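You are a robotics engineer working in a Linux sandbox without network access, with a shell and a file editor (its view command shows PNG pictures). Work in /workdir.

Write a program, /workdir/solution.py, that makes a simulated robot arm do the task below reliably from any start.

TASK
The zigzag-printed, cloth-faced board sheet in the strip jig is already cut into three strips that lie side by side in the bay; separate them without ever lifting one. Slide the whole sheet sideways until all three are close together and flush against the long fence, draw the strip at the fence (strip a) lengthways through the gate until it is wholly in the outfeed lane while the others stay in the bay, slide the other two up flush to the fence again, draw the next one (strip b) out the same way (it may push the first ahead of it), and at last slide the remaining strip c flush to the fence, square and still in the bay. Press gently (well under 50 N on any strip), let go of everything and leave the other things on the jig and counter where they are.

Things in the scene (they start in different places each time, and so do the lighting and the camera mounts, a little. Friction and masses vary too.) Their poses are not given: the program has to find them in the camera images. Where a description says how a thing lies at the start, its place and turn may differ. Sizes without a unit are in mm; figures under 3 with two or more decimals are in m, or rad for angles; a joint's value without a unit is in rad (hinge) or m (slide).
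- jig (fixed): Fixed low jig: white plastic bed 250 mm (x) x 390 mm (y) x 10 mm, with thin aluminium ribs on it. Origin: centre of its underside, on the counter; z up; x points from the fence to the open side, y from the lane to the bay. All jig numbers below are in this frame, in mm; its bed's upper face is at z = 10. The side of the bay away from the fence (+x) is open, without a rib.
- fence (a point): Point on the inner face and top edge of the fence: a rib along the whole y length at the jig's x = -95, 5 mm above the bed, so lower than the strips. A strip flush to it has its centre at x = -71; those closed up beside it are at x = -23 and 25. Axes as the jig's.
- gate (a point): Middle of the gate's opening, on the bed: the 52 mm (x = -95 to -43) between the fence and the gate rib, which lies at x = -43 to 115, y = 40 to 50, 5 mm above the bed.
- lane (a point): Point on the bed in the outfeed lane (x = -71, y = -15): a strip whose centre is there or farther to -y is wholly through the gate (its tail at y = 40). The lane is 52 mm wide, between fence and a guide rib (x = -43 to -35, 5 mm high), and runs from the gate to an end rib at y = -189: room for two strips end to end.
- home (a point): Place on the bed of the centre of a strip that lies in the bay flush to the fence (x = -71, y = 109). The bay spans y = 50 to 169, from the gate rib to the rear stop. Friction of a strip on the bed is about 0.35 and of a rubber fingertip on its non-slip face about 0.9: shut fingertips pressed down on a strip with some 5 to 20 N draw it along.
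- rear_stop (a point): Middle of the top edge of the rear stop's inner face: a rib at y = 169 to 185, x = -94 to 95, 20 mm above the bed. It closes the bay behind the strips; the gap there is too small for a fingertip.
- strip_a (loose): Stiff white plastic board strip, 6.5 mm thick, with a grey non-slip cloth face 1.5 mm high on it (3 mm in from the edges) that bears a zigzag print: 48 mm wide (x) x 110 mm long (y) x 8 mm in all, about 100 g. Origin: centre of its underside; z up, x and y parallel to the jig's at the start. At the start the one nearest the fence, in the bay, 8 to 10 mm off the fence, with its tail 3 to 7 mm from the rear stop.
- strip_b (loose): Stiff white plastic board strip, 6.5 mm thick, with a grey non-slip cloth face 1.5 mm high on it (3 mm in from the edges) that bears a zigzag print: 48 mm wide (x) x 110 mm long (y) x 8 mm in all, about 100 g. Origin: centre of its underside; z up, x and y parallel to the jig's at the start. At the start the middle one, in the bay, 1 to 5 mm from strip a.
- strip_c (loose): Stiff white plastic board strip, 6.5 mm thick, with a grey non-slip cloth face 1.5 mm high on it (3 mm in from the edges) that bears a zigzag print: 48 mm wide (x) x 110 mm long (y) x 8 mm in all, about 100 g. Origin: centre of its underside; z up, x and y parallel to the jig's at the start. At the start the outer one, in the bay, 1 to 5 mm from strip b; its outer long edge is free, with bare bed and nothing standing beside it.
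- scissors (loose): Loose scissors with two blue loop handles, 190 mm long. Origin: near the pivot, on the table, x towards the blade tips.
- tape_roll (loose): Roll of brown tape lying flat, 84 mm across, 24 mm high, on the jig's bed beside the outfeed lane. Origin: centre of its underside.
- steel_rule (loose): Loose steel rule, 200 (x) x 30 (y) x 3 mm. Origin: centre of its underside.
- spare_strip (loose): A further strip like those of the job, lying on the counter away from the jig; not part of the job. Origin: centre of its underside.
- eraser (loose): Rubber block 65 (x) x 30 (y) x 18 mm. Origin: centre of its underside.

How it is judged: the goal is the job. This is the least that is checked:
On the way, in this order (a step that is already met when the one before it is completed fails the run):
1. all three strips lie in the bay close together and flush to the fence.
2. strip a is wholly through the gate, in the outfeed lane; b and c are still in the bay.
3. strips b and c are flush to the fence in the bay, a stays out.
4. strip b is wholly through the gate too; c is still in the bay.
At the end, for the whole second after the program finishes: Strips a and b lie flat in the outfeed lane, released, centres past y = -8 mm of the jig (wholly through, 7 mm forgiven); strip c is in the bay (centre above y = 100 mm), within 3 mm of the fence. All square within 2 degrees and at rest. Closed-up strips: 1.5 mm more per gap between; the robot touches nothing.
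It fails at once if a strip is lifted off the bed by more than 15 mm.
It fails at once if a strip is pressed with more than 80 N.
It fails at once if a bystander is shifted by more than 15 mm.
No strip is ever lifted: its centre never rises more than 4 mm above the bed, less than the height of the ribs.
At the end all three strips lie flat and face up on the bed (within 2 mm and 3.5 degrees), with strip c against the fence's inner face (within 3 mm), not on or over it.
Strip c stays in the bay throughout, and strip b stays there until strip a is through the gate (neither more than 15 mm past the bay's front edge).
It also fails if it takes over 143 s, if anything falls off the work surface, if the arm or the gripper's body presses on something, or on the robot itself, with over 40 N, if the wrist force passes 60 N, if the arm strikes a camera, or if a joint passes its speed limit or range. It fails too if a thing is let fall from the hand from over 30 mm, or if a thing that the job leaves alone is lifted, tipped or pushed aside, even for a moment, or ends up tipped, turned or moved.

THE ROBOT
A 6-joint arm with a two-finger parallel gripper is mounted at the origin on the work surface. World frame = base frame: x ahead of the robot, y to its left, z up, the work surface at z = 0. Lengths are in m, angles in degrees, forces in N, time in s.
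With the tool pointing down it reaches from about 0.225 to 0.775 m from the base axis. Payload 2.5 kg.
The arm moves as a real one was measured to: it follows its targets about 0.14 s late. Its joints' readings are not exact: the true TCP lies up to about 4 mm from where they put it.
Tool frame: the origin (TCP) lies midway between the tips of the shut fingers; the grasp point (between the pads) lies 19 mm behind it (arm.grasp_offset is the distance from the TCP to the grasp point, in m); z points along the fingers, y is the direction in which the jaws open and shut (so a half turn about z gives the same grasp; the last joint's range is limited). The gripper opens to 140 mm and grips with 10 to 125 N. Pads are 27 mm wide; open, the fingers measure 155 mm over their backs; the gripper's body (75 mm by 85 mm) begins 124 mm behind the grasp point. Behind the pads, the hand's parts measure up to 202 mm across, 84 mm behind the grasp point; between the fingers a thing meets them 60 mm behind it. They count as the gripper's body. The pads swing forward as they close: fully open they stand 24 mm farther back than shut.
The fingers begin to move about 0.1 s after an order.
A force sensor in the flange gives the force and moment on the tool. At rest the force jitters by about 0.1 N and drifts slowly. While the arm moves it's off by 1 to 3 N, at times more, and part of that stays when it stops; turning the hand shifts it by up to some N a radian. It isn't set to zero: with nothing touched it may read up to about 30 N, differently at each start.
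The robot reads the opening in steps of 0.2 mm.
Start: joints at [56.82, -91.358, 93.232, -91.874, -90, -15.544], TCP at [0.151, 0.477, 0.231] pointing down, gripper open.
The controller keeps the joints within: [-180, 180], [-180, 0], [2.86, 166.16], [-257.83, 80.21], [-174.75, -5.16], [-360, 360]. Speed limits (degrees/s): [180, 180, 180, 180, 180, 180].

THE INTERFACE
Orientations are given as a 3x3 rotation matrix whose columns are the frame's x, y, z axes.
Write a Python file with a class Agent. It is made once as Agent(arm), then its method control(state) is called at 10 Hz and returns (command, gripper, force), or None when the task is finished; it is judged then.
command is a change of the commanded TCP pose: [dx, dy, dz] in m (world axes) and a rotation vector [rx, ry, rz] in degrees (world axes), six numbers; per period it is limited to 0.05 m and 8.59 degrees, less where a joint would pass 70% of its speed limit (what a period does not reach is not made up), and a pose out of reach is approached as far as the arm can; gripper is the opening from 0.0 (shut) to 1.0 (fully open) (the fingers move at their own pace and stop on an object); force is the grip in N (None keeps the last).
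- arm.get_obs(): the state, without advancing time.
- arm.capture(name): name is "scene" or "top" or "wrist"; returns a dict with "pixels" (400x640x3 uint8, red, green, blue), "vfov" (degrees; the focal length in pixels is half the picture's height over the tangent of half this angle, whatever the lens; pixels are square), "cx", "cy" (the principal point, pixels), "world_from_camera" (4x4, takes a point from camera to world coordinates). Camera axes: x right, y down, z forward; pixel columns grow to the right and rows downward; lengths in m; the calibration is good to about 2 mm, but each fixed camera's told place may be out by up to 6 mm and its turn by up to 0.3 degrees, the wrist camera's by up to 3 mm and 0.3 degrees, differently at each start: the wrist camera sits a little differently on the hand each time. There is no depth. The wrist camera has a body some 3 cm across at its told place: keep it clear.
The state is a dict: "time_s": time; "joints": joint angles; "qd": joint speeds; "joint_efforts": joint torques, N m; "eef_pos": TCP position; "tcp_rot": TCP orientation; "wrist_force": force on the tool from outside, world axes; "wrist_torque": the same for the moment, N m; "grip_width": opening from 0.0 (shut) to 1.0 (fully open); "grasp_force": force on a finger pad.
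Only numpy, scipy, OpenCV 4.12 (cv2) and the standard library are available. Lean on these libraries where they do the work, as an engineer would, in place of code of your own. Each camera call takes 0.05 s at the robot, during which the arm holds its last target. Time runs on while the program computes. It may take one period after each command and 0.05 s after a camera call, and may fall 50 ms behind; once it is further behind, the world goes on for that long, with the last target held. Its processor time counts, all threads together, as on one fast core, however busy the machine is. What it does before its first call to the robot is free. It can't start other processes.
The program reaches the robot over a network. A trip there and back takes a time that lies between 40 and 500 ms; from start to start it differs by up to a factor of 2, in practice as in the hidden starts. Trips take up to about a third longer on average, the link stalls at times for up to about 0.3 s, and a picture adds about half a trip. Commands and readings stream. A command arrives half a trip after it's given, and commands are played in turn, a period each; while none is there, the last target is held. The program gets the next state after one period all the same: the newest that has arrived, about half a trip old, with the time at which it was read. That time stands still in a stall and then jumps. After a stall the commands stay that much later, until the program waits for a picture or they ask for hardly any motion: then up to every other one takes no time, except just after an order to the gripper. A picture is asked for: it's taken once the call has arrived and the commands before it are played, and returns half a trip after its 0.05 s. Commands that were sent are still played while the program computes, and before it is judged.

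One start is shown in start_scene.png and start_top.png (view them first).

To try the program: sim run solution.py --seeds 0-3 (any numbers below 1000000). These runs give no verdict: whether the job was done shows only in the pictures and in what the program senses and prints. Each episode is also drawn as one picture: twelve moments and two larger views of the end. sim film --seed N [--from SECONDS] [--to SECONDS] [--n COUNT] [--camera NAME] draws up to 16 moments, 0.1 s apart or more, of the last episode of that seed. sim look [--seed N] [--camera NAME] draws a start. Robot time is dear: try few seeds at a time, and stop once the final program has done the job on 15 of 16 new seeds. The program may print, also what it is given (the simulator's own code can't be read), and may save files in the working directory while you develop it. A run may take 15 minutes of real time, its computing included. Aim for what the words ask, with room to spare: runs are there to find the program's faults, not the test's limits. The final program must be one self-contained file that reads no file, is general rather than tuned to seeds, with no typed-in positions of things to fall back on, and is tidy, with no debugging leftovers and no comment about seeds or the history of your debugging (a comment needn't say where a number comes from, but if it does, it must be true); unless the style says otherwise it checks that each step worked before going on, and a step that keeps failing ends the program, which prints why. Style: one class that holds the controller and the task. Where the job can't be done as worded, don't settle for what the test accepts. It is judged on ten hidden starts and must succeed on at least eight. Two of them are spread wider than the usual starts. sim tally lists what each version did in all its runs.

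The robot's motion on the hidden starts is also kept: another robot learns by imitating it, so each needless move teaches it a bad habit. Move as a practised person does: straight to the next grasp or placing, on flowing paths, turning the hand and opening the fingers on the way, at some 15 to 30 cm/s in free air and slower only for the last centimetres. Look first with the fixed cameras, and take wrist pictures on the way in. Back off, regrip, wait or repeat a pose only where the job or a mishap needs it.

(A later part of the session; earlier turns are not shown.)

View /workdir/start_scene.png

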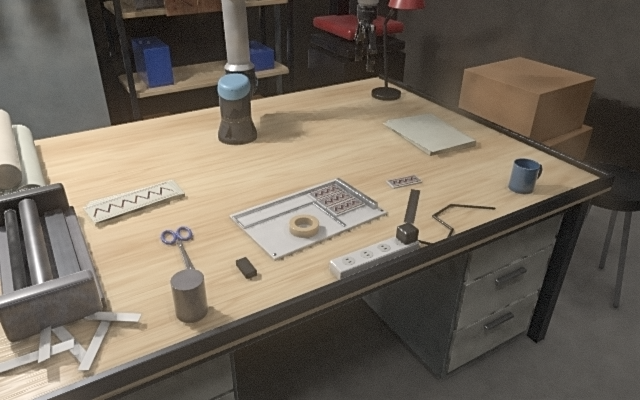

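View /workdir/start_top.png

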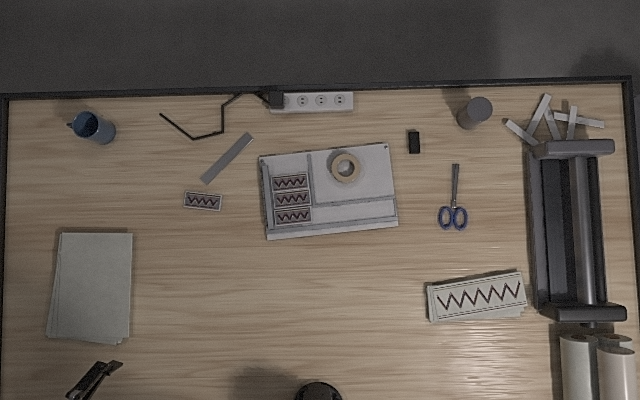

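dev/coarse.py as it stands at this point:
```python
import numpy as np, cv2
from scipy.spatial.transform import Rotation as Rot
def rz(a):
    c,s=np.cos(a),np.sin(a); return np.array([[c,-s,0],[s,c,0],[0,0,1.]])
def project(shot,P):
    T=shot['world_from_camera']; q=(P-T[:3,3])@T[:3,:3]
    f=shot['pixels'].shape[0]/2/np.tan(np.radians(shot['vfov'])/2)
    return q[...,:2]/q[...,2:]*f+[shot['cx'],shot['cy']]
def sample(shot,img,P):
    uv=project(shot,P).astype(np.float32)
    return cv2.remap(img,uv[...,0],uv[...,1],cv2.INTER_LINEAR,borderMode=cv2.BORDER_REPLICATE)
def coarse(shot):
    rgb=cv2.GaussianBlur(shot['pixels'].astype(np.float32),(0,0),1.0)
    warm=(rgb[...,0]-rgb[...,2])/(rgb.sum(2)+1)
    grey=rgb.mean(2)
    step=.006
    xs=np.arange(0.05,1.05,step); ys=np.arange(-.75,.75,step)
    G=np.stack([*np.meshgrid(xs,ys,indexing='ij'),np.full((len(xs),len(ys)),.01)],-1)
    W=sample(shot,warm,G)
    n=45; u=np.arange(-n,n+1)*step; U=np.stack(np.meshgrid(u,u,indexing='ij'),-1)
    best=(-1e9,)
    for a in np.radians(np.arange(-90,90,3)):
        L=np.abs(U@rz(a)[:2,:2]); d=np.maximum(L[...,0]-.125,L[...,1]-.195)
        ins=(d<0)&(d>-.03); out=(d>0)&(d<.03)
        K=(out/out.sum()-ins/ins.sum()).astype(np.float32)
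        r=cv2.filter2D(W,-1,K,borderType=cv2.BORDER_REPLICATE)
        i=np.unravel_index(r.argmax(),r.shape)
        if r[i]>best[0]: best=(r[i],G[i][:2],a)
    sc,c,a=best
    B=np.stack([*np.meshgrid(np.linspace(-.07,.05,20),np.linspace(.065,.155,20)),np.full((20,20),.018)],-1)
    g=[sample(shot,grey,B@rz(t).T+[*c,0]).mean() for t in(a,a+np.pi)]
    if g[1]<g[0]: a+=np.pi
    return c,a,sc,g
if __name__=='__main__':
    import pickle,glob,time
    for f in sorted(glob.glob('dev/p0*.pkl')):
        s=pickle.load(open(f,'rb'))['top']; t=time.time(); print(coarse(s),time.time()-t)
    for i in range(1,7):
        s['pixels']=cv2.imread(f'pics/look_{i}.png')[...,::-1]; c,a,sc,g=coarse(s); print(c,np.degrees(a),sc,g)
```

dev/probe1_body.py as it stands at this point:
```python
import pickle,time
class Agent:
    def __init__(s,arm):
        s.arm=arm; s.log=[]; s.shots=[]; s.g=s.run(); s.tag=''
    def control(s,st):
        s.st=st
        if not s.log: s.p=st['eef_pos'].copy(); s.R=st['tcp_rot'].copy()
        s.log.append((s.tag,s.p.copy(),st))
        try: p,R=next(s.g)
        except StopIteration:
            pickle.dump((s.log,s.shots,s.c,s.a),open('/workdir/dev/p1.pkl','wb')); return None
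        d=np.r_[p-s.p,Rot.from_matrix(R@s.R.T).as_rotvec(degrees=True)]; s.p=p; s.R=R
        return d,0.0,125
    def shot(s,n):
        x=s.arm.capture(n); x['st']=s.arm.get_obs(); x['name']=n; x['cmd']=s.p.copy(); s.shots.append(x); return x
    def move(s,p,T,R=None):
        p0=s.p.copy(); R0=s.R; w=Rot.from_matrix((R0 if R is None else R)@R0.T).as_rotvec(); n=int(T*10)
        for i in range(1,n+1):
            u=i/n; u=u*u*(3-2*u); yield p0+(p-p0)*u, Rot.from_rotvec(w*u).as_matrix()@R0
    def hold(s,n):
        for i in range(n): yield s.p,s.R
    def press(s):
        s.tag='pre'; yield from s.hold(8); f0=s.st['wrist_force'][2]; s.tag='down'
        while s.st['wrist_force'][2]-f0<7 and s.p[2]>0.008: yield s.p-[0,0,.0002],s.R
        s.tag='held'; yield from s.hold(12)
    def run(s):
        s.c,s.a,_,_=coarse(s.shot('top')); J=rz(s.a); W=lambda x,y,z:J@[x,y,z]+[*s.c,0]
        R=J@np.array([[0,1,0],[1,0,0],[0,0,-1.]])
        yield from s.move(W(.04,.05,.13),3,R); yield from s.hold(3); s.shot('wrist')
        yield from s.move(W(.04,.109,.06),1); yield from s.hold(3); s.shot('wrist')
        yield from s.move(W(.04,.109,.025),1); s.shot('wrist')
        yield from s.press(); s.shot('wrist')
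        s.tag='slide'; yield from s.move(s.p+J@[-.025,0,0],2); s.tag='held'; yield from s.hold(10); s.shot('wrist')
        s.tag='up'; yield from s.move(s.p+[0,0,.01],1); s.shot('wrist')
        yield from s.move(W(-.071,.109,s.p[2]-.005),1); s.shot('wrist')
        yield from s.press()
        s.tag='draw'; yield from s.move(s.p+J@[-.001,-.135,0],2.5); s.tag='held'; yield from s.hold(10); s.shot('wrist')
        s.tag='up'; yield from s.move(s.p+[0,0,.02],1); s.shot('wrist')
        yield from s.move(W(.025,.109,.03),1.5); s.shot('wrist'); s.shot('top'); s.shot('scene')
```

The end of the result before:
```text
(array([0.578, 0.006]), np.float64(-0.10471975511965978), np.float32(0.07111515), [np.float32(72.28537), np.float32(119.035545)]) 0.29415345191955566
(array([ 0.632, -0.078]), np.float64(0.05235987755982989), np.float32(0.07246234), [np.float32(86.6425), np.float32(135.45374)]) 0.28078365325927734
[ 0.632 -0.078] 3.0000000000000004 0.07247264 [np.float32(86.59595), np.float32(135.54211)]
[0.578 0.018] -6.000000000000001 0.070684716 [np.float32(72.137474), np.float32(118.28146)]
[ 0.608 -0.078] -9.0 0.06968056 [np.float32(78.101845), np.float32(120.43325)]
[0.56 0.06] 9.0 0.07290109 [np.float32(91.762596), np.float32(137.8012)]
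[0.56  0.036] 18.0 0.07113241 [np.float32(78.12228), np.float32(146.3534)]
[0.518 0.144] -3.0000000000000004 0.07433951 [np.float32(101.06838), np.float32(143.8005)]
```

```bash
cd /workdir; python3 - <<'E'
s=open('dev/coarse.py').read()
add='''
from scipy.optimize import least_squares
def refine(shot,c,a):
    rgb=cv2.GaussianBlur(shot['pixels'].astype(np.float32),(0,0),0.8)
    warm=(rgb[...,0]-rgb[...,2])/(rgb.sum(2)+1)
    P=[];N=[]
    for sg in(-1,1):
        for y in np.arange(-.18,.181,.006): P.append([sg*.125,y,.01]);N.append([sg,0,0])
        for x in np.arange(-.11,.111,.006): P.append([x,sg*.195,.01]);N.append([0,sg,0])
    P=np.array(P);N=np.array(N,float)
    for rng in(.018,.008):
        t=np.arange(-rng,rng+1e-6,.0005)
        pr=sample(shot,warm,(P[:,None]+N[:,None]*t[:,None])@rz(a).T+[*c,0])
        g=cv2.GaussianBlur(np.gradient(pr,axis=1),(0,0),3,sigmaY=1)
        d=t[g.argmax(1)]
        A=np.c_[N[:,:2],N[:,1]*P[:,0]-N[:,0]*P[:,1]]
        x=least_squares(lambda x:(A@x-d)*1e3,np.zeros(3),loss='cauchy',f_scale=2).x
        c=c+rz(a)[:2,:2]@x[:2]; a+=x[2]
    return c,a
'''
s=s.replace("if __name__",add+"if __name__").replace("print(coarse(s),time.time()-t)","print(refine(s,*coarse(s)[:2]),time.time()-t)")
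open('dev/coarse.py','w').write(s)
b=open('dev/probe1_body.py').read().replace("s.c,s.a,_,_=coarse(s.shot('top'))","t=s.shot('top'); s.c,s.a=refine(t,*coarse(t)[:2])")
open('dev/probe1_body.py','w').write(b)
E
python3 dev/coarse.py | head -2; (sed '/^if __name__/,$d' dev/coarse.py; cat dev/probe1_body.py) > dev/probe1.py; time sim run dev/probe1.py --seeds 0
```

```text
(array([0.57838719, 0.00793522]), np.float64(-0.10300391106027933)) 0.3209342956542969
(array([ 0.63252756, -0.0786026 ]), np.float64(0.0344853972551403)) 0.32955312728881836
seed 0: ran (35.38 s, 0.17 s of it while the program computed)
  peaks (forces smoothed over 0.04 s; joint_speed as a share of its limit): {'wrist_N': 20.86, 'joint_speed': 0.29}
seed 0 drawn, picture: /workdir/pics/film_3_0.png
1 run

real	0m49.387s
user	0m0.058s
sys	0m0.004s
```

View /workdir/pics/film_3_0.png

```bash
cd /workdir; cat > dev/show1.py <<'E'
import pickle,numpy as np,cv2,sys
sys.path.insert(0,'dev'); from coarse import *
log,shots,c,a=pickle.load(open('dev/p1.pkl','rb'))
J=rz(a); np.set_printoptions(precision=2,suppress=True,linewidth=200)
f0=log[0][2]['wrist_force']
for tag,p,st in log: print(tag,round(st['time_s'],2),(p-[*c,0])@J*1e3,(st['eef_pos']-[*c,0])@J*1e3,(st['wrist_force']-f0)@J,round(st['grip_width'],3),round(st['grasp_force'],1))
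im=[s['pixels'][...,::-1] for s in shots[1:11]]
cv2.imwrite('m.png',np.vstack([np.hstack(im[i:i+2]) for i in range(0,10,2)]))
E
python3 dev/show1.py
```

View /workdir/m.png

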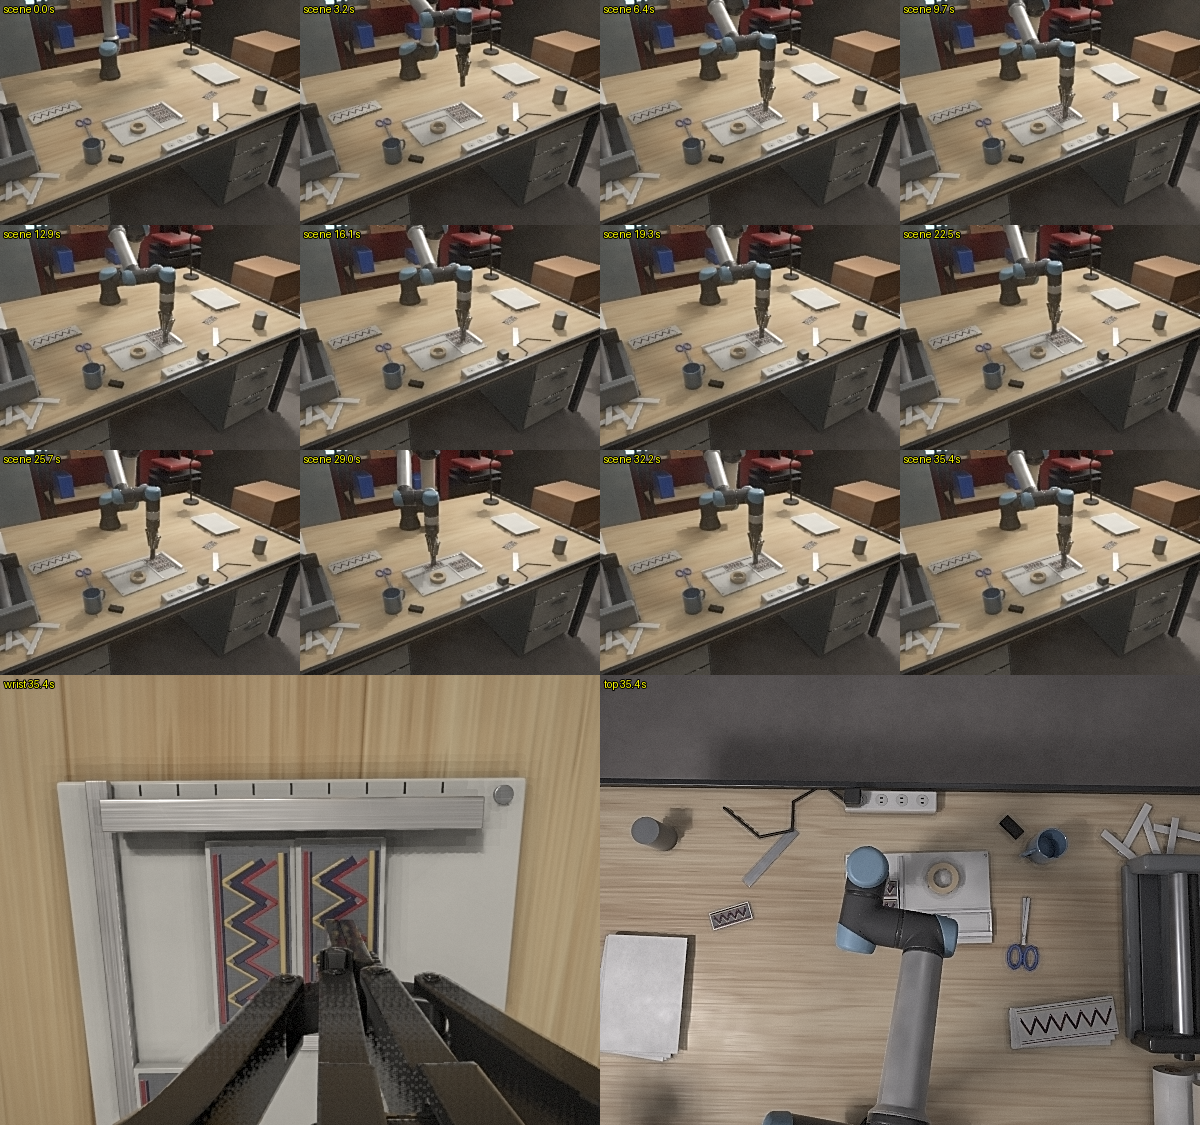

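```text
 0.0 [-461.62  571.35  231.18] [-461.62  571.35  231.18] [0. 0. 0.] 1.0 0.0
 0.65 [-459.99  569.65  230.85] [-461.63  571.37  231.2 ] [-0.04 -0.02  0.09] 1.0 0.0
 0.78 [-455.23  564.7   229.89] [-461.62  571.36  231.21] [-0.08 -0.09 -0.1 ] 1.0 0.0
 0.87 [-447.58  556.75  228.35] [-461.63  571.37  231.2 ] [ 0.   -0.05 -0.2 ] 1.0 0.0
 0.96 [-437.25  546.01  226.26] [-461.58  571.33  231.19] [-0.24  0.16  0.21] 1.0 0.0
 1.05 [-424.46  532.73  223.69] [-460.93  570.66  231.08] [-0.33  0.51 -0.5 ] 0.929 0.0
 1.15 [-409.45  517.13  220.66] [-458.29  567.91  230.5 ] [-0.4   0.67 -0.71] 0.751 0.0
 1.27 [-392.44  499.44  217.22] [-451.73  561.19  229.22] [-0.94  0.9  -0.06] 0.543 0.0
 1.38 [-373.63  479.9   213.43] [-441.34  550.51  227.15] [-0.36  1.95 -0.74] 0.335 0.0
 1.45 [-353.27  458.74  209.32] [-433.99  542.92  225.67] [ 0.27 -1.1  -0.51] 0.216 0.0
 1.57 [-331.57  436.18  204.95] [-420.74  529.24  223.06] [-1.51  1.29  0.12] 0.006 0.0
 1.68 [-308.76  412.47  200.35] [-406.31  514.42  220.16] [-1.54  0.49 -0.08] 0.0 0.0
 1.77 [-285.05  387.83  195.56] [-389.28  496.9   216.75] [-1.26  1.46 -0.28] 0.0 0.0
 1.87 [-260.68  362.5   190.65] [-371.97  479.07  213.27] [-0.82  1.01 -0.54] 0.0 0.0
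 1.97 [-235.85  336.7   185.64] [-351.53  458.07  209.21] [-0.32  0.31 -0.39] 0.0 0.0
 2.04 [-210.81  310.67  180.59] [-335.41  441.39  205.96] [-0.47  0.93 -0.68] 0.0 0.0
 2.15 [-185.77  284.64  175.54] [-310.97  416.16  201.01] [-2.03  1.51 -0.49] 0.0 0.0
 2.24 [-160.95  258.85  170.53] [-289.36  393.84  196.66] [-1.1   0.18  0.18] 0.0 0.0
 2.38 [-136.57  233.51  165.62] [-257.07  360.37  190.18] [-2.83  0.57 -0.14] 0.0 0.0
 2.48 [-112.86  208.88  160.83] [-232.3   334.7   185.22] [-2.3   0.67 -0.62] 0.0 0.0
 2.56 [-90.05 185.16 156.23] [-211.53  313.09  181.05] [-1.82  0.71  0.3 ] 0.0 0.0
 2.67 [-68.35 162.61 151.85] [-182.46  282.85  175.24] [-1.74  1.03 -0.48] 0.0 0.0
 2.77 [-47.99 141.45 147.75] [-157.82  257.12  170.27] [-1.75  1.17 -1.37] 0.0 0.0
 2.88 [-29.19 121.91 143.96] [-133.64  231.88  165.43] [-1.7   0.27 -0.43] 0.0 0.0
 2.98 [-12.17 104.22 140.52] [-110.12  207.29  160.76] [-2.09  0.6  -0.32] 0.0 0.0
 3.08 [  2.84  88.62 137.49] [-87.57 183.71 156.18] [-2.49  1.32  0.33] 0.0 0.0
 3.17 [ 15.62  75.33 134.92] [-67.87 163.11 152.19] [-2.74  0.65 -0.91] 0.0 0.0
 3.27 [ 25.95  64.6  132.83] [-46.06 140.25 147.74] [-2.65  0.53  0.43] 0.0 0.0
 3.38 [ 33.61  56.64 131.29] [-27.62 120.91 143.92] [-3.05  0.04 -0.44] 0.0 0.0
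 3.48 [ 38.37  51.7  130.33] [-10.94 103.41 140.52] [-2.86  0.37 -0.5 ] 0.0 0.0
 3.58 [ 40.  50. 130.] [  3.73  88.02 137.5 ] [-2.92  0.17 -0.54] 0.0 0.0
 3.67 [ 40.  50. 130.] [ 16.1   75.08 134.93] [-3.71  0.45 -0.28] 0.0 0.0
 3.78 [ 40.  50. 130.] [ 26.72  63.88 132.68] [-2.89 -0.31  0.28] 0.0 0.0
 3.86 [ 40.  50. 130.] [ 32.21  58.1  131.54] [-3.3  -0.09 -0.03] 0.0 0.0
 4.57 [ 40.    51.65 128.04] [ 40.01  50.02 130.04] [-3.19  0.75 -0.37] 0.0 0.0
 4.67 [ 40.    56.14 122.72] [ 40.02  50.03 130.05] [-3.28  0.6  -0.55] 0.0 0.0
 4.77 [ 40.    62.74 114.88] [ 40.    50.03 130.03] [-3.36  0.78 -0.5 ] 0.0 0.0
 4.86 [ 40.    70.77 105.36] [ 40.    50.02 130.01] [-3.39  0.76 -0.46] 0.0 0.0
 4.97 [40.  79.5 95. ] [ 40.05  50.69 129.25] [-3.5   0.38  0.01] 0.0 0.0
 5.06 [40.   88.23 84.64] [ 40.06  52.94 126.56] [-3.01 -0.41 -0.06] 0.0 0.0
 5.17 [40.   96.26 75.12] [ 40.15  57.96 120.59] [-4.11 -1.31  0.39] 0.0 0.0
 5.26 [ 40.   102.86  67.28] [ 40.17  64.08 113.35] [-3.16 -0.76  0.61] 0.0 0.0
 5.37 [ 40.   107.35  61.96] [ 40.18  72.67 103.14] [-3.47  0.27  0.65] 0.0 0.0
 5.47 [ 40. 109.  60.] [40.14 81.97 92.14] [-3.42  0.35  0.  ] 0.0 0.0
 5.57 [ 40. 109.  60.] [40.09 89.65 82.99] [-3.69 -0.19  0.19] 0.0 0.0
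 5.67 [ 40. 109.  60.] [40.04 97.2  73.99] [-2.11  0.32  0.41] 0.0 0.0
 5.77 [ 40. 109.  60.] [ 39.97 103.26  66.87] [-3.39  0.64 -0.39] 0.0 0.0
 6.45 [ 40.   109.    59.02] [ 39.97 109.02  59.97] [-3.23  0.51 -0.34] 0.0 0.0
 6.56 [ 40.   109.    56.36] [ 39.99 109.02  59.99] [-3.11  0.29 -0.5 ] 0.0 0.0
 6.65 [ 40.   109.    52.44] [ 40.01 109.04  60.03] [-3.23  0.4  -0.52] 0.0 0.0
 6.76 [ 40.   109.    47.68] [ 40.01 109.01  59.98] [-3.31  0.47 -0.07] 0.0 0.0
 6.86 [ 40.  109.   42.5] [ 40.03 109.03  59.39] [-3.56  0.62 -0.06] 0.0 0.0
 6.96 [ 40.   109.    37.32] [ 40.06 109.02  57.56] [-3.81  0.25  0.35] 0.0 0.0
 7.03 [ 40.   109.    32.56] [ 40.06 108.99  55.3 ] [-3.08 -0.41 -0.32] 0.0 0.0
 7.16 [ 40.   109.    28.64] [ 40.03 108.99  50.24] [-3.08  0.75  0.99] 0.0 0.0
 7.25 [ 40.   109.    25.98] [ 40.08 109.04  46.12] [-3.18  0.23 -0.91] 0.0 0.0
 7.36 [ 40. 109.  25.] [ 40.   109.06  40.71] [-3.29  0.25 -0.06] 0.0 0.0
pre 8.01 [ 40. 109.  25.] [ 39.97 109.02  25.04] [-2.94  0.5   0.18] 0.0 0.0
pre 8.12 [ 40. 109.  25.] [ 39.99 109.02  25.04] [-2.92  0.65  0.1 ] 0.0 0.0
pre 8.21 [ 40. 109.  25.] [ 40.01 109.01  25.04] [-2.84  0.62  0.25] 0.0 0.0
pre 8.32 [ 40. 109.  25.] [ 40.   109.02  25.03] [-2.77  0.74  0.13] 0.0 0.0
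pre 8.41 [ 40. 109.  25.] [ 40.03 109.01  25.06] [-2.96  0.47  0.14] 0.0 0.0
pre 8.52 [ 40. 109.  25.] [ 40.   109.03  25.02] [-2.97  0.49 -0.04] 0.0 0.0
pre 8.58 [ 40. 109.  25.] [ 40.01 109.03  25.02] [-2.85  0.77  0.11] 0.0 0.0
pre 8.72 [ 40. 109.  25.] [ 40.03 109.05  25.05] [-2.84  0.49  0.19] 0.0 0.0
down 8.82 [ 40.  109.   24.8] [ 39.97 109.02  25.02] [-3.08  0.63 -0.06] 0.0 0.0
down 8.91 [ 40.  109.   24.6] [ 39.99 109.04  25.  ] [-2.92  0.43  0.2 ] 0.0 0.0
down 8.98 [ 40.  109.   24.4] [ 40.03 109.02  25.06] [-3.02  0.45  0.26] 0.0 0.0
down 9.11 [ 40.  109.   24.2] [ 39.97 109.02  24.99] [-3.02  0.44  0.19] 0.0 0.0
down 9.21 [ 40. 109.  24.] [ 40.01 109.01  24.96] [-3.1   0.3   0.16] 0.0 0.0
down 9.32 [ 40.  109.   23.8] [ 39.98 109.02  24.74] [-2.94  0.5   0.26] 0.0 0.0
down 9.42 [ 40.  109.   23.6] [ 39.98 109.03  24.59] [-2.9   0.45  0.08] 0.0 0.0
down 9.45 [ 40.  109.   23.4] [ 39.99 109.04  24.52] [-3.02  0.5   0.14] 0.0 0.0
down 9.6 [ 40.  109.   23.2] [ 39.98 108.99  24.22] [-2.97  0.2   0.26] 0.0 0.0
down 9.72 [ 40. 109.  23.] [ 39.99 109.02  24.01] [-3.24 -0.05  0.03] 0.0 0.0
down 9.8 [ 40.  109.   22.8] [ 39.99 109.04  23.84] [-3.09  0.06  0.08] 0.0 0.0
down 9.91 [ 40.  109.   22.6] [ 40.01 109.03  23.65] [-3.23 -0.2   0.46] 0.0 0.0
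down 10.02 [ 40.  109.   22.4] [ 40.01 109.05  23.43] [-3.64 -0.31  0.49] 0.0 0.0
down 10.12 [ 40.  109.   22.2] [ 40.01 109.04  23.22] [-2.95 -0.04  0.54] 0.0 0.0
down 10.2 [ 40. 109.  22.] [ 40.02 109.05  23.06] [-3.21 -0.05  0.42] 0.0 0.0
down 10.32 [ 40.  109.   21.8] [ 40.01 109.02  22.8 ] [-3.16 -0.32  0.4 ] 0.0 0.0
down 10.41 [ 40.  109.   21.6] [ 39.99 109.    22.61] [-3.32  0.07  0.47] 0.0 0.0
down 10.49 [ 40.  109.   21.4] [ 40.   109.03  22.48] [-3.23  0.06  0.22] 0.0 0.0
down 10.62 [ 40.  109.   21.2] [ 40.02 109.03  22.24] [-3.21  0.24  0.54] 0.0 0.0
down 10.72 [ 40. 109.  21.] [ 40.   109.04  22.  ] [-3.11  0.15  0.76] 0.0 0.0
down 10.82 [ 40.  109.   20.8] [ 40.   109.03  21.8 ] [-3.29  0.22  0.54] 0.0 0.0
down 10.93 [ 40.  109.   20.6] [ 40.   109.03  21.59] [-3.36  0.38  0.33] 0.0 0.0
down 11.01 [ 40.  109.   20.4] [ 39.97 109.01  21.43] [-3.15  0.41  0.22] 0.0 0.0
down 11.1 [ 40.  109.   20.2] [ 39.98 109.02  21.22] [-3.3   0.02  0.19] 0.0 0.0
down 11.19 [ 40. 109.  20.] [ 40.01 109.01  21.08] [-3.55  0.38  0.02] 0.0 0.0
down 11.32 [ 40.  109.   19.8] [ 40.   109.03  20.82] [-3.84  0.06 -0.25] 0.0 0.0
down 11.4 [ 40.  109.   19.6] [ 40.   109.03  20.7 ] [-4.55  0.32  1.96] -0.0 0.9
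down 11.52 [ 40.  109.   19.4] [ 40.05 109.    20.6 ] [-5.52  0.6   4.06] -0.0 2.1
down 11.62 [ 40.  109.   19.2] [ 40.09 108.98  20.62] [-6.61  0.76  6.02] -0.0 3.2
down 11.72 [ 40. 109.  19.] [ 40.15 109.01  20.56] [-6.56  0.77  7.66] -0.0 3.9
held 11.8 [ 40. 109.  19.] [ 40.19 109.04  20.52] [-6.71  0.9   9.31] -0.0 4.7
held 11.91 [ 40. 109.  19.] [ 40.29 108.97  20.47] [-7.49  0.79 11.3 ] -0.0 5.7
held 12.01 [ 40. 109.  19.] [ 40.34 109.01  20.41] [-7.9   0.69 12.64] -0.0 6.6
held 12.12 [ 40. 109.  19.] [ 40.4  108.97  20.4 ] [-8.38  1.07 14.8 ] -0.0 7.6
held 12.22 [ 40. 109.  19.] [ 40.45 108.96  20.35] [-9.    1.25 15.54] -0.0 8.0
held 12.31 [ 40. 109.  19.] [ 40.49 108.99  20.37] [-9.12  1.15 15.85] -0.0 8.0
held 12.4 [ 40. 109.  19.] [ 40.48 108.97  20.39] [-9.07  1.21 15.94] -0.0 8.1
held 12.49 [ 40. 109.  19.] [ 40.46 108.97  20.32] [-8.97  1.22 16.04] -0.0 8.1
held 12.62 [ 40. 109.  19.] [ 40.48 108.95  20.4 ] [-8.88  1.1  15.88] -0.0 8.1
held 12.72 [ 40. 109.  19.] [ 40.48 108.95  20.39] [-9.05  1.31 15.57] -0.0 8.1
held 12.82 [ 40. 109.  19.] [ 40.45 108.96  20.38] [-8.9   1.22 15.78] -0.0 8.1
held 12.92 [ 40. 109.  19.] [ 40.47 108.97  20.37] [-9.06  1.1  15.73] -0.0 8.1
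slide 13.59 [ 39.82 109.    19.  ] [ 40.48 108.96  20.38] [-9.03  1.19 15.78] -0.0 8.1
slide 13.68 [ 39.3 109.   19. ] [ 40.47 108.94  20.36] [-8.89  1.31 15.87] -0.0 8.1
slide 13.79 [ 38.48 109.    19.  ] [ 40.45 108.98  20.35] [-9.18  1.13 15.74] -0.0 8.1
slide 13.89 [ 37.4 109.   19. ] [ 40.46 108.98  20.34] [-8.81  1.26 15.57] -0.0 8.0
slide 13.97 [ 36.09 109.    19.  ] [ 40.44 108.94  20.42] [-8.49  1.11 15.48] -0.0 7.7
slide 14.07 [ 34.6 109.   19. ] [ 40.32 108.92  20.39] [-5.93  1.1  13.56] 0.0 6.9
slide 14.2 [ 32.96 109.    19.  ] [ 40.02 108.9   20.44] [0.36 0.79 9.3 ] 0.0 4.7
slide 14.29 [ 31.2 109.   19. ] [ 39.33 108.85  20.44] [0.27 0.8  9.54] 0.0 4.9
slide 14.37 [ 29.37 109.    19.  ] [ 38.51 108.86  20.43] [0.18 0.5  9.69] 0.0 4.9
slide 14.47 [ 27.5 109.   19. ] [ 37.06 108.81  20.41] [0.59 0.01 9.69] 0.0 4.9
slide 14.59 [ 25.63 109.    19.  ] [ 35.26 108.83  20.36] [0.62 0.26 8.89] 0.0 4.7
slide 14.69 [ 23.8 109.   19. ] [ 33.64 108.84  20.38] [0.76 0.56 8.83] 0.0 4.7
slide 14.75 [ 22.04 109.    19.  ] [ 32.75 108.87  20.38] [0.74 0.2  8.84] 0.0 4.7
slide 14.89 [ 20.4 109.   19. ] [ 30.32 108.83  20.37] [1.15 0.03 9.32] 0.0 4.6
slide 14.97 [ 18.91 109.    19.  ] [ 28.78 108.85  20.38] [0.84 0.59 8.93] 0.0 4.6
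slide 15.08 [ 17.6 109.   19. ] [ 26.79 108.83  20.39] [0.48 0.6  9.39] 0.0 4.6
slide 15.19 [ 16.52 109.    19.  ] [ 24.8  108.8   20.35] [2.38 0.24 8.19] 0.0 4.1
slide 15.29 [ 15.7 109.   19. ] [ 23.36 108.82  20.41] [3.83 0.31 7.06] 0.0 3.6
slide 15.4 [ 15.18 109.    19.  ] [ 21.57 108.83  20.36] [3.65 0.08 6.81] 0.0 3.6
slide 15.49 [ 15. 109.  19.] [ 20.3  108.83  20.4 ] [3.25 0.17 7.04] 0.0 3.6
held 15.59 [ 15. 109.  19.] [ 19.03 108.82  20.34] [ 3.86 -0.19  6.92] 0.0 3.6
held 15.67 [ 15. 109.  19.] [ 18.26 108.83  20.4 ] [4.51 0.32 6.52] 0.0 3.5
held 15.78 [ 15. 109.  19.] [ 17.33 108.82  20.35] [4.58 0.71 6.54] 0.0 3.5
held 15.89 [ 15. 109.  19.] [ 16.8  108.84  20.34] [3.38 0.68 7.02] 0.0 3.7
held 15.98 [ 15. 109.  19.] [ 16.64 108.85  20.34] [3.97 1.12 6.63] 0.0 3.5
held 16.07 [ 15. 109.  19.] [ 16.57 108.84  20.35] [3.55 0.89 7.05] 0.0 3.6
held 16.19 [ 15. 109.  19.] [ 16.58 108.81  20.37] [3.99 0.99 6.83] 0.0 3.6
held 16.29 [ 15. 109.  19.] [ 16.56 108.84  20.31] [3.62 0.91 6.87] 0.0 3.6
held 16.4 [ 15. 109.  19.] [ 16.58 108.81  20.33] [3.58 0.83 6.8 ] 0.0 3.6
held 16.48 [ 15. 109.  19.] [ 16.58 108.85  20.33] [3.79 0.71 6.87] 0.0 3.6
up 17.15 [ 15.   109.    19.28] [ 16.58 108.85  20.35] [3.51 0.66 6.79] 0.0 3.6
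up 17.24 [ 15.   109.    20.04] [ 16.57 108.82  20.35] [3.89 1.01 6.95] 0.0 3.6
up 17.35 [ 15.   109.    21.16] [ 16.58 108.82  20.36] [3.84 0.87 6.75] 0.0 3.6
up 17.46 [ 15.   109.    22.52] [ 16.56 108.83  20.35] [3.64 0.94 6.61] 0.0 3.5
up 17.56 [ 15. 109.  24.] [ 16.38 108.89  20.42] [1.85 0.37 4.94] 0.0 2.9
up 17.63 [ 15.   109.    25.48] [ 15.93 108.86  20.48] [-0.75  0.55  2.73] 0.0 2.1
up 17.75 [ 15.   109.    26.84] [ 15.13 109.    20.74] [-3.82  1.   -0.76] 0.0 0.0
up 17.87 [ 15.   109.    27.96] [ 14.97 109.01  21.93] [-3.4   0.76 -0.51] 0.0 0.0
up 17.95 [ 15.   109.    28.72] [ 14.99 109.04  23.06] [-3.08  0.83  0.07] 0.0 0.0
up 18.06 [ 15. 109.  29.] [ 14.99 109.02  24.38] [-2.79  0.56 -0.  ] 0.0 0.0
up 18.73 [ 12.59 109.    28.86] [ 15.01 108.98  29.  ] [-3.26  0.1  -0.02] 0.0 0.0
up 18.82 [  6.06 109.    28.48] [ 15.   109.03  29.03] [-3.09 -0.2  -0.09] 0.0 0.0
up 18.93 [ -3.58 109.    27.92] [ 14.96 109.01  28.98] [-3.29 -0.04 -0.02] 0.0 0.0
up 19.02 [-15.27 109.    27.24] [ 14.98 109.04  29.01] [-2.82 -0.17 -0.16] 0.0 0.0
up 19.11 [-28.  109.   26.5] [ 14.17 109.01  28.99] [-2.55  0.23  0.17] 0.0 0.0
up 19.22 [-40.73 109.    25.76] [ 10.29 109.02  28.7 ] [-2.55  1.07  0.54] 0.0 0.0
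up 19.32 [-52.42 109.    25.08] [  2.56 109.    28.26] [-2.97 -0.04 -0.41] 0.0 0.0
up 19.43 [-62.06 109.    24.52] [ -7.38 109.01  27.72] [-2.62  0.62 -0.24] 0.0 0.0
up 19.52 [-68.59 109.    24.14] [-18.06 108.93  27.13] [-2.58  0.36  0.58] 0.0 0.0
up 19.62 [-71. 109.  24.] [-30.48 108.98  26.46] [-2.78  0.57 -0.03] 0.0 0.0
pre 20.27 [-71. 109.  24.] [-70.93 109.05  24.02] [-3.09  0.36 -0.26] 0.0 0.0
pre 20.37 [-71. 109.  24.] [-70.97 109.04  24.04] [-3.15  0.32  0.06] 0.0 0.0
pre 20.48 [-71. 109.  24.] [-71.   109.04  24.03] [-2.84  0.41 -0.14] 0.0 0.0
pre 20.54 [-71. 109.  24.] [-71.01 109.02  24.03] [-2.95  0.32  0.01] 0.0 0.0
pre 20.63 [-71. 109.  24.] [-71.   109.03  24.04] [-2.86  0.3  -0.27] 0.0 0.0
pre 20.77 [-71. 109.  24.] [-71.01 109.02  24.  ] [-2.94  0.46 -0.08] 0.0 0.0
pre 20.87 [-71. 109.  24.] [-70.99 109.01  24.02] [-3.01  0.55 -0.3 ] 0.0 0.0
pre 20.98 [-71. 109.  24.] [-71.   109.02  24.01] [-2.91  0.41 -0.33] 0.0 0.0
down 21.07 [-71.  109.   23.8] [-71.02 109.01  24.02] [-2.94  0.47 -0.23] 0.0 0.0
down 21.16 [-71.  109.   23.6] [-71.02 109.01  23.99] [-2.93  0.33 -0.33] 0.0 0.0
down 21.26 [-71.  109.   23.4] [-70.97 109.03  24.05] [-2.89  0.33 -0.27] 0.0 0.0
down 21.38 [-71.  109.   23.2] [-71.01 109.02  24.02] [-2.96  0.36  0.13] 0.0 0.0
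down 21.44 [-71. 109.  23.] [-71.01 109.04  23.99] [-2.95  0.64 -0.11] 0.0 0.0
down 21.55 [-71.  109.   22.8] [-70.97 109.02  23.85] [-3.19  0.87 -0.39] 0.0 0.0
down 21.68 [-71.  109.   22.6] [-71.02 109.    23.57] [-2.89  0.5  -0.81] 0.0 0.0
down 21.76 [-71.  109.   22.4] [-71.   109.02  23.42] [-2.82  0.92 -0.39] 0.0 0.0
down 21.87 [-71.  109.   22.2] [-71.   109.05  23.22] [-2.67  0.7  -0.02] 0.0 0.0
down 21.98 [-71. 109.  22.] [-71.02 109.03  22.95] [-3.    0.76  0.  ] 0.0 0.0
down 22.07 [-71.  109.   21.8] [-71.01 109.01  22.79] [-2.74  0.67  0.18] 0.0 0.0
down 22.18 [-71.  109.   21.6] [-71.01 109.05  22.58] [-3.19  0.6  -0.06] 0.0 0.0
down 22.27 [-71.  109.   21.4] [-71.04 109.02  22.36] [-3.16  0.89 -0.05] 0.0 0.0
down 22.38 [-71.  109.   21.2] [-70.97 109.    22.21] [-2.9   1.01 -0.08] 0.0 0.0
down 22.47 [-71. 109.  21.] [-71.01 108.99  22.01] [-3.16  0.89 -0.28] 0.0 0.0
down 22.56 [-71.  109.   20.8] [-70.99 109.03  21.81] [-2.88  0.52 -0.16] 0.0 0.0
down 22.68 [-71.  109.   20.6] [-71.   109.    21.58] [-3.1   0.25 -0.31] 0.0 0.0
down 22.75 [-71.  109.   20.4] [-70.99 109.05  21.44] [-2.81  0.71 -0.46] 0.0 0.0
down 22.85 [-71.  109.   20.2] [-71.   109.02  21.22] [-2.83  0.94 -0.21] 0.0 0.0
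down 22.97 [-71. 109.  20.] [-71. 109.  21.] [-3.14  0.37 -0.14] 0.0 0.0
down 23.06 [-71.  109.   19.8] [-71.01 109.03  20.82] [-3.21  0.22  0.15] 0.0 0.0
down 23.13 [-71.  109.   19.6] [-70.97 109.    20.72] [-2.87  0.28  0.16] 0.0 0.0
down 23.27 [-71.  109.   19.4] [-70.98 109.02  20.41] [-3.26  0.54 -0.14] 0.0 0.0
down 23.35 [-71.  109.   19.2] [-71.02 109.05  20.24] [-3.47  0.77  1.31] -0.0 0.7
down 23.47 [-71. 109.  19.] [-70.94 109.01  20.17] [-5.14  0.85  4.66] -0.0 2.3
down 23.57 [-71.  109.   18.8] [-70.92 109.04  20.1 ] [-6.41  1.14  7.9 ] -0.0 3.9
held 23.68 [-71.  109.   18.8] [-70.87 108.99  20.07] [-7.81  0.95 10.76] -0.0 5.3
held 23.77 [-71.  109.   18.8] [-70.83 108.96  20.01] [-8.9   1.36 13.58] -0.0 6.7
held 23.86 [-71.  109.   18.8] [-70.79 109.01  19.98] [-9.98  1.36 15.69] -0.0 7.9
held 23.96 [-71.  109.   18.8] [-70.8  109.02  19.89] [-10.95   1.93  18.63] -0.0 9.4
held 24.06 [-71.  109.   18.8] [-70.58 108.96  19.94] [-10.25   1.41  18.24] -0.0 9.3
held 24.06 [-71.  109.   18.8] [-70.58 108.96  19.94] [-10.25   1.41  18.24] -0.0 9.3
held 24.06 [-71.  109.   18.8] [-70.58 108.96  19.94] [-10.25   1.41  18.24] -0.0 9.3
held 24.38 [-71.  109.   18.8] [-70.64 108.95  19.89] [-10.39   1.48  18.5 ] -0.0 9.5
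held 24.46 [-71.  109.   18.8] [-70.57 108.95  19.92] [-10.32   1.33  18.57] -0.0 9.5
held 24.56 [-71.  109.   18.8] [-70.61 108.95  19.9 ] [-10.34   1.47  18.55] -0.0 9.5
held 24.67 [-71.  109.   18.8] [-70.61 108.95  19.87] [-10.39   1.49  18.54] -0.0 9.5
held 24.77 [-71.  109.   18.8] [-70.61 108.95  19.89] [-10.45   1.59  18.78] -0.0 9.5
draw 24.87 [-71.   108.37  18.8 ] [-70.6  108.98  19.9 ] [-10.34   1.36  18.58] -0.0 9.5
draw 24.96 [-71.02 106.55  18.8 ] [-70.58 108.94  19.89] [-10.59   1.5   18.57] -0.0 9.5
draw 25.07 [-71.04 103.63  18.8 ] [-70.65 108.97  19.86] [-10.34   1.36  18.73] -0.0 9.5
draw 25.17 [-71.07  99.74  18.8 ] [-70.6  108.97  19.91] [-10.36   1.52  18.47] -0.0 9.5
draw 25.26 [-71.1   94.96  18.8 ] [-70.61 108.95  19.9 ] [-10.4    2.24  18.72] -0.0 9.6
draw 25.36 [-71.15  89.4   18.8 ] [-70.51 108.68  19.91] [-8.07  4.92 17.09] -0.0 8.7
draw 25.44 [-71.19  83.18  18.8 ] [-70.21 107.67  19.94] [-4.87  6.05 14.81] 0.0 7.5
draw 25.57 [-71.24  76.38  18.8 ] [-70.09 104.57  19.93] [-3.86  5.3  13.83] 0.0 7.2
draw 25.68 [-71.3   69.11  18.8 ] [-70.09 100.53  19.93] [-3.71  5.74 14.2 ] 0.0 7.0
draw 25.74 [-71.35  61.48  18.8 ] [-70.08  97.55  19.94] [-3.5   6.05 14.28] 0.0 6.9
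draw 25.87 [-71.41  53.59  18.8 ] [-70.1   90.92  19.96] [-3.37  5.61 13.62] 0.0 6.9
draw 25.98 [-71.47  45.55  18.8 ] [-70.14  84.32  19.95] [-3.77  5.54 14.58] 0.0 6.9
draw 26.05 [-71.53  37.45  18.8 ] [-70.22  79.35  19.9 ] [-3.58  5.2  14.01] 0.0 6.9
draw 26.18 [-71.59  29.41  18.8 ] [-70.21  70.44  19.94] [-3.42  5.61 13.52] 0.0 7.0
draw 26.27 [-71.65  21.52  18.8 ] [-70.26  62.88  19.97] [-3.68  5.7  13.5 ] 0.0 7.0
draw 26.36 [-71.7   13.89  18.8 ] [-70.32  56.41  19.93] [-3.36  4.78 13.69] 0.0 7.0
draw 26.48 [-71.76   6.62  18.8 ] [-70.41  47.06  19.93] [-3.61  5.15 13.98] 0.0 7.1
draw 26.55 [-71.81  -0.18  18.8 ] [-70.44  41.04  19.94] [-3.32  5.59 13.55] 0.0 7.1
draw 26.67 [-71.85  -6.4   18.8 ] [-70.49  31.65  19.95] [-3.12  6.18 14.29] 0.0 7.1
draw 26.77 [-71.9  -11.96  18.8 ] [-70.56  23.04  19.99] [-3.47  5.18 14.25] 0.0 7.2
draw 26.88 [-71.93 -16.74  18.8 ] [-70.62  14.8   19.97] [-4.1   5.48 14.21] 0.0 7.2
draw 26.92 [-71.96 -20.63  18.8 ] [-70.65  12.35  19.96] [-3.31  5.74 13.85] 0.0 7.2
draw 26.92 [-71.98 -23.55  18.8 ] [-70.65  12.35  19.96] [-3.31  5.74 13.85] 0.0 7.2
draw 27.18 [-72.   -25.37  18.8 ] [-70.79  -4.98  19.95] [-3.31  5.89 14.59] 0.0 7.2
draw 27.27 [-72.  -26.   18.8] [-70.8   -9.41  19.97] [-2.55  5.12 14.2 ] 0.0 7.3
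held 27.38 [-72.  -26.   18.8] [-70.85 -11.47  19.96] [-2.65  5.87 14.05] 0.0 7.2
held 27.43 [-72.  -26.   18.8] [-70.86 -13.1   19.96] [-2.71  5.9  14.82] 0.0 7.2
held 27.57 [-72.  -26.   18.8] [-70.87 -18.08  19.95] [-2.7   5.72 14.42] 0.0 7.1
held 27.68 [-72.  -26.   18.8] [-70.83 -21.64  20.01] [-2.62  5.78 13.49] 0.0 7.0
held 27.75 [-72.  -26.   18.8] [-70.84 -23.49  20.03] [-2.52  5.25 13.97] 0.0 7.0
held 27.87 [-72.  -26.   18.8] [-70.85 -25.07  20.01] [-2.58  5.56 13.89] 0.0 7.0
held 27.98 [-72.  -26.   18.8] [-70.84 -25.57  20.02] [-2.98  5.93 13.69] 0.0 6.9
held 28.06 [-72.  -26.   18.8] [-70.82 -25.64  20.  ] [-2.38  5.85 13.98] 0.0 6.9
held 28.16 [-72.  -26.   18.8] [-70.84 -25.67  20.01] [-2.61  5.92 13.84] 0.0 6.9
held 28.27 [-72.  -26.   18.8] [-70.87 -25.66  19.99] [-2.57  5.9  13.78] 0.0 6.9
up 29.15 [-72.   -26.    19.36] [-70.9  -25.64  19.96] [-2.51  5.84 13.76] 0.0 6.9
up 29.24 [-72.   -26.    20.88] [-70.88 -25.67  19.98] [-2.62  5.92 13.85] 0.0 6.9
up 29.34 [-72.   -26.    23.12] [-70.88 -25.67  19.95] [-2.56  6.01 13.95] 0.0 6.9
up 29.45 [-72.   -26.    25.84] [-70.87 -25.65  19.98] [-2.31  5.83 12.54] 0.0 6.3
up 29.55 [-72.  -26.   28.8] [-70.94 -25.69  20.12] [-0.15  4.35  6.39] 0.0 3.3
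up 29.65 [-72.   -26.    31.76] [-71.67 -25.91  20.39] [-3.28  0.53 -1.18] 0.0 0.0
up 29.75 [-72.   -26.    34.48] [-72.03 -25.94  21.71] [-3.02  1.15 -0.29] 0.0 0.0
up 29.84 [-72.   -26.    36.72] [-72.02 -25.96  23.79] [-3.19  0.47 -0.2 ] 0.0 0.0
up 29.92 [-72.   -26.    38.24] [-72.02 -25.97  25.8 ] [-3.38  1.02 -0.49] 0.0 0.0
up 30.03 [-72.  -26.   38.8] [-71.99 -25.99  29.16] [-3.01  0.01 -0.14] 0.0 0.0
up 30.83 [-70.76 -24.28  38.69] [-71.99 -25.96  38.83] [-2.74  0.39 -0.12] 0.0 0.0
up 30.93 [-67.29 -19.44  38.37] [-72.   -25.97  38.81] [-2.94  0.32  0.04] 0.0 0.0
up 30.98 [-61.91 -11.96  37.88] [-71.99 -25.97  38.81] [-2.83  0.18 -0.03] 0.0 0.0
up 31.12 [-54.99  -2.32  37.26] [-71.95 -25.79  38.78] [-2.94  0.   -0.26] 0.0 0.0
up 31.21 [-46.85   9.    36.52] [-71.33 -25.05  38.76] [-3.28 -0.06 -0.17] 0.0 0.0
up 31.32 [-37.86  21.52  35.7 ] [-69.01 -21.85  38.55] [-3.3  -0.12 -0.3 ] 0.0 0.0
up 31.43 [-28.34  34.76  34.84] [-64.4  -15.55  38.19] [-4.05 -0.87 -0.18] 0.0 0.0
up 31.52 [-18.66  48.24  33.96] [-58.99  -8.02  37.61] [-4.17  0.42  0.86] 0.0 0.0
up 31.62 [-9.14 61.48 33.1 ] [-51.03   3.    36.94] [-4.02  0.41  0.74] 0.0 0.0
up 31.73 [-0.15 74.   32.28] [-42.54  14.71  36.24] [-4.15  0.2   0.18] 0.0 0.0
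up 31.82 [ 7.99 85.32 31.54] [-34.15  26.32  35.47] [-2.7   0.59  0.23] 0.0 0.0
up 31.82 [14.91 94.96 30.92] [-34.15  26.32  35.47] [-2.7   0.59  0.23] 0.0 0.0
up 32.02 [ 20.29 102.44  30.43] [-14.38  53.89  33.63] [-3.59  0.7   0.53] 0.0 0.0
up 32.13 [ 23.76 107.28  30.11] [-5.   67.07 32.77] [-2.68  1.79  0.43] 0.0 0.0
up 32.2 [ 25. 109.  30.] [-2.09 71.36 32.5 ] [-3.5   0.88 -0.34] 0.0 0.0
```

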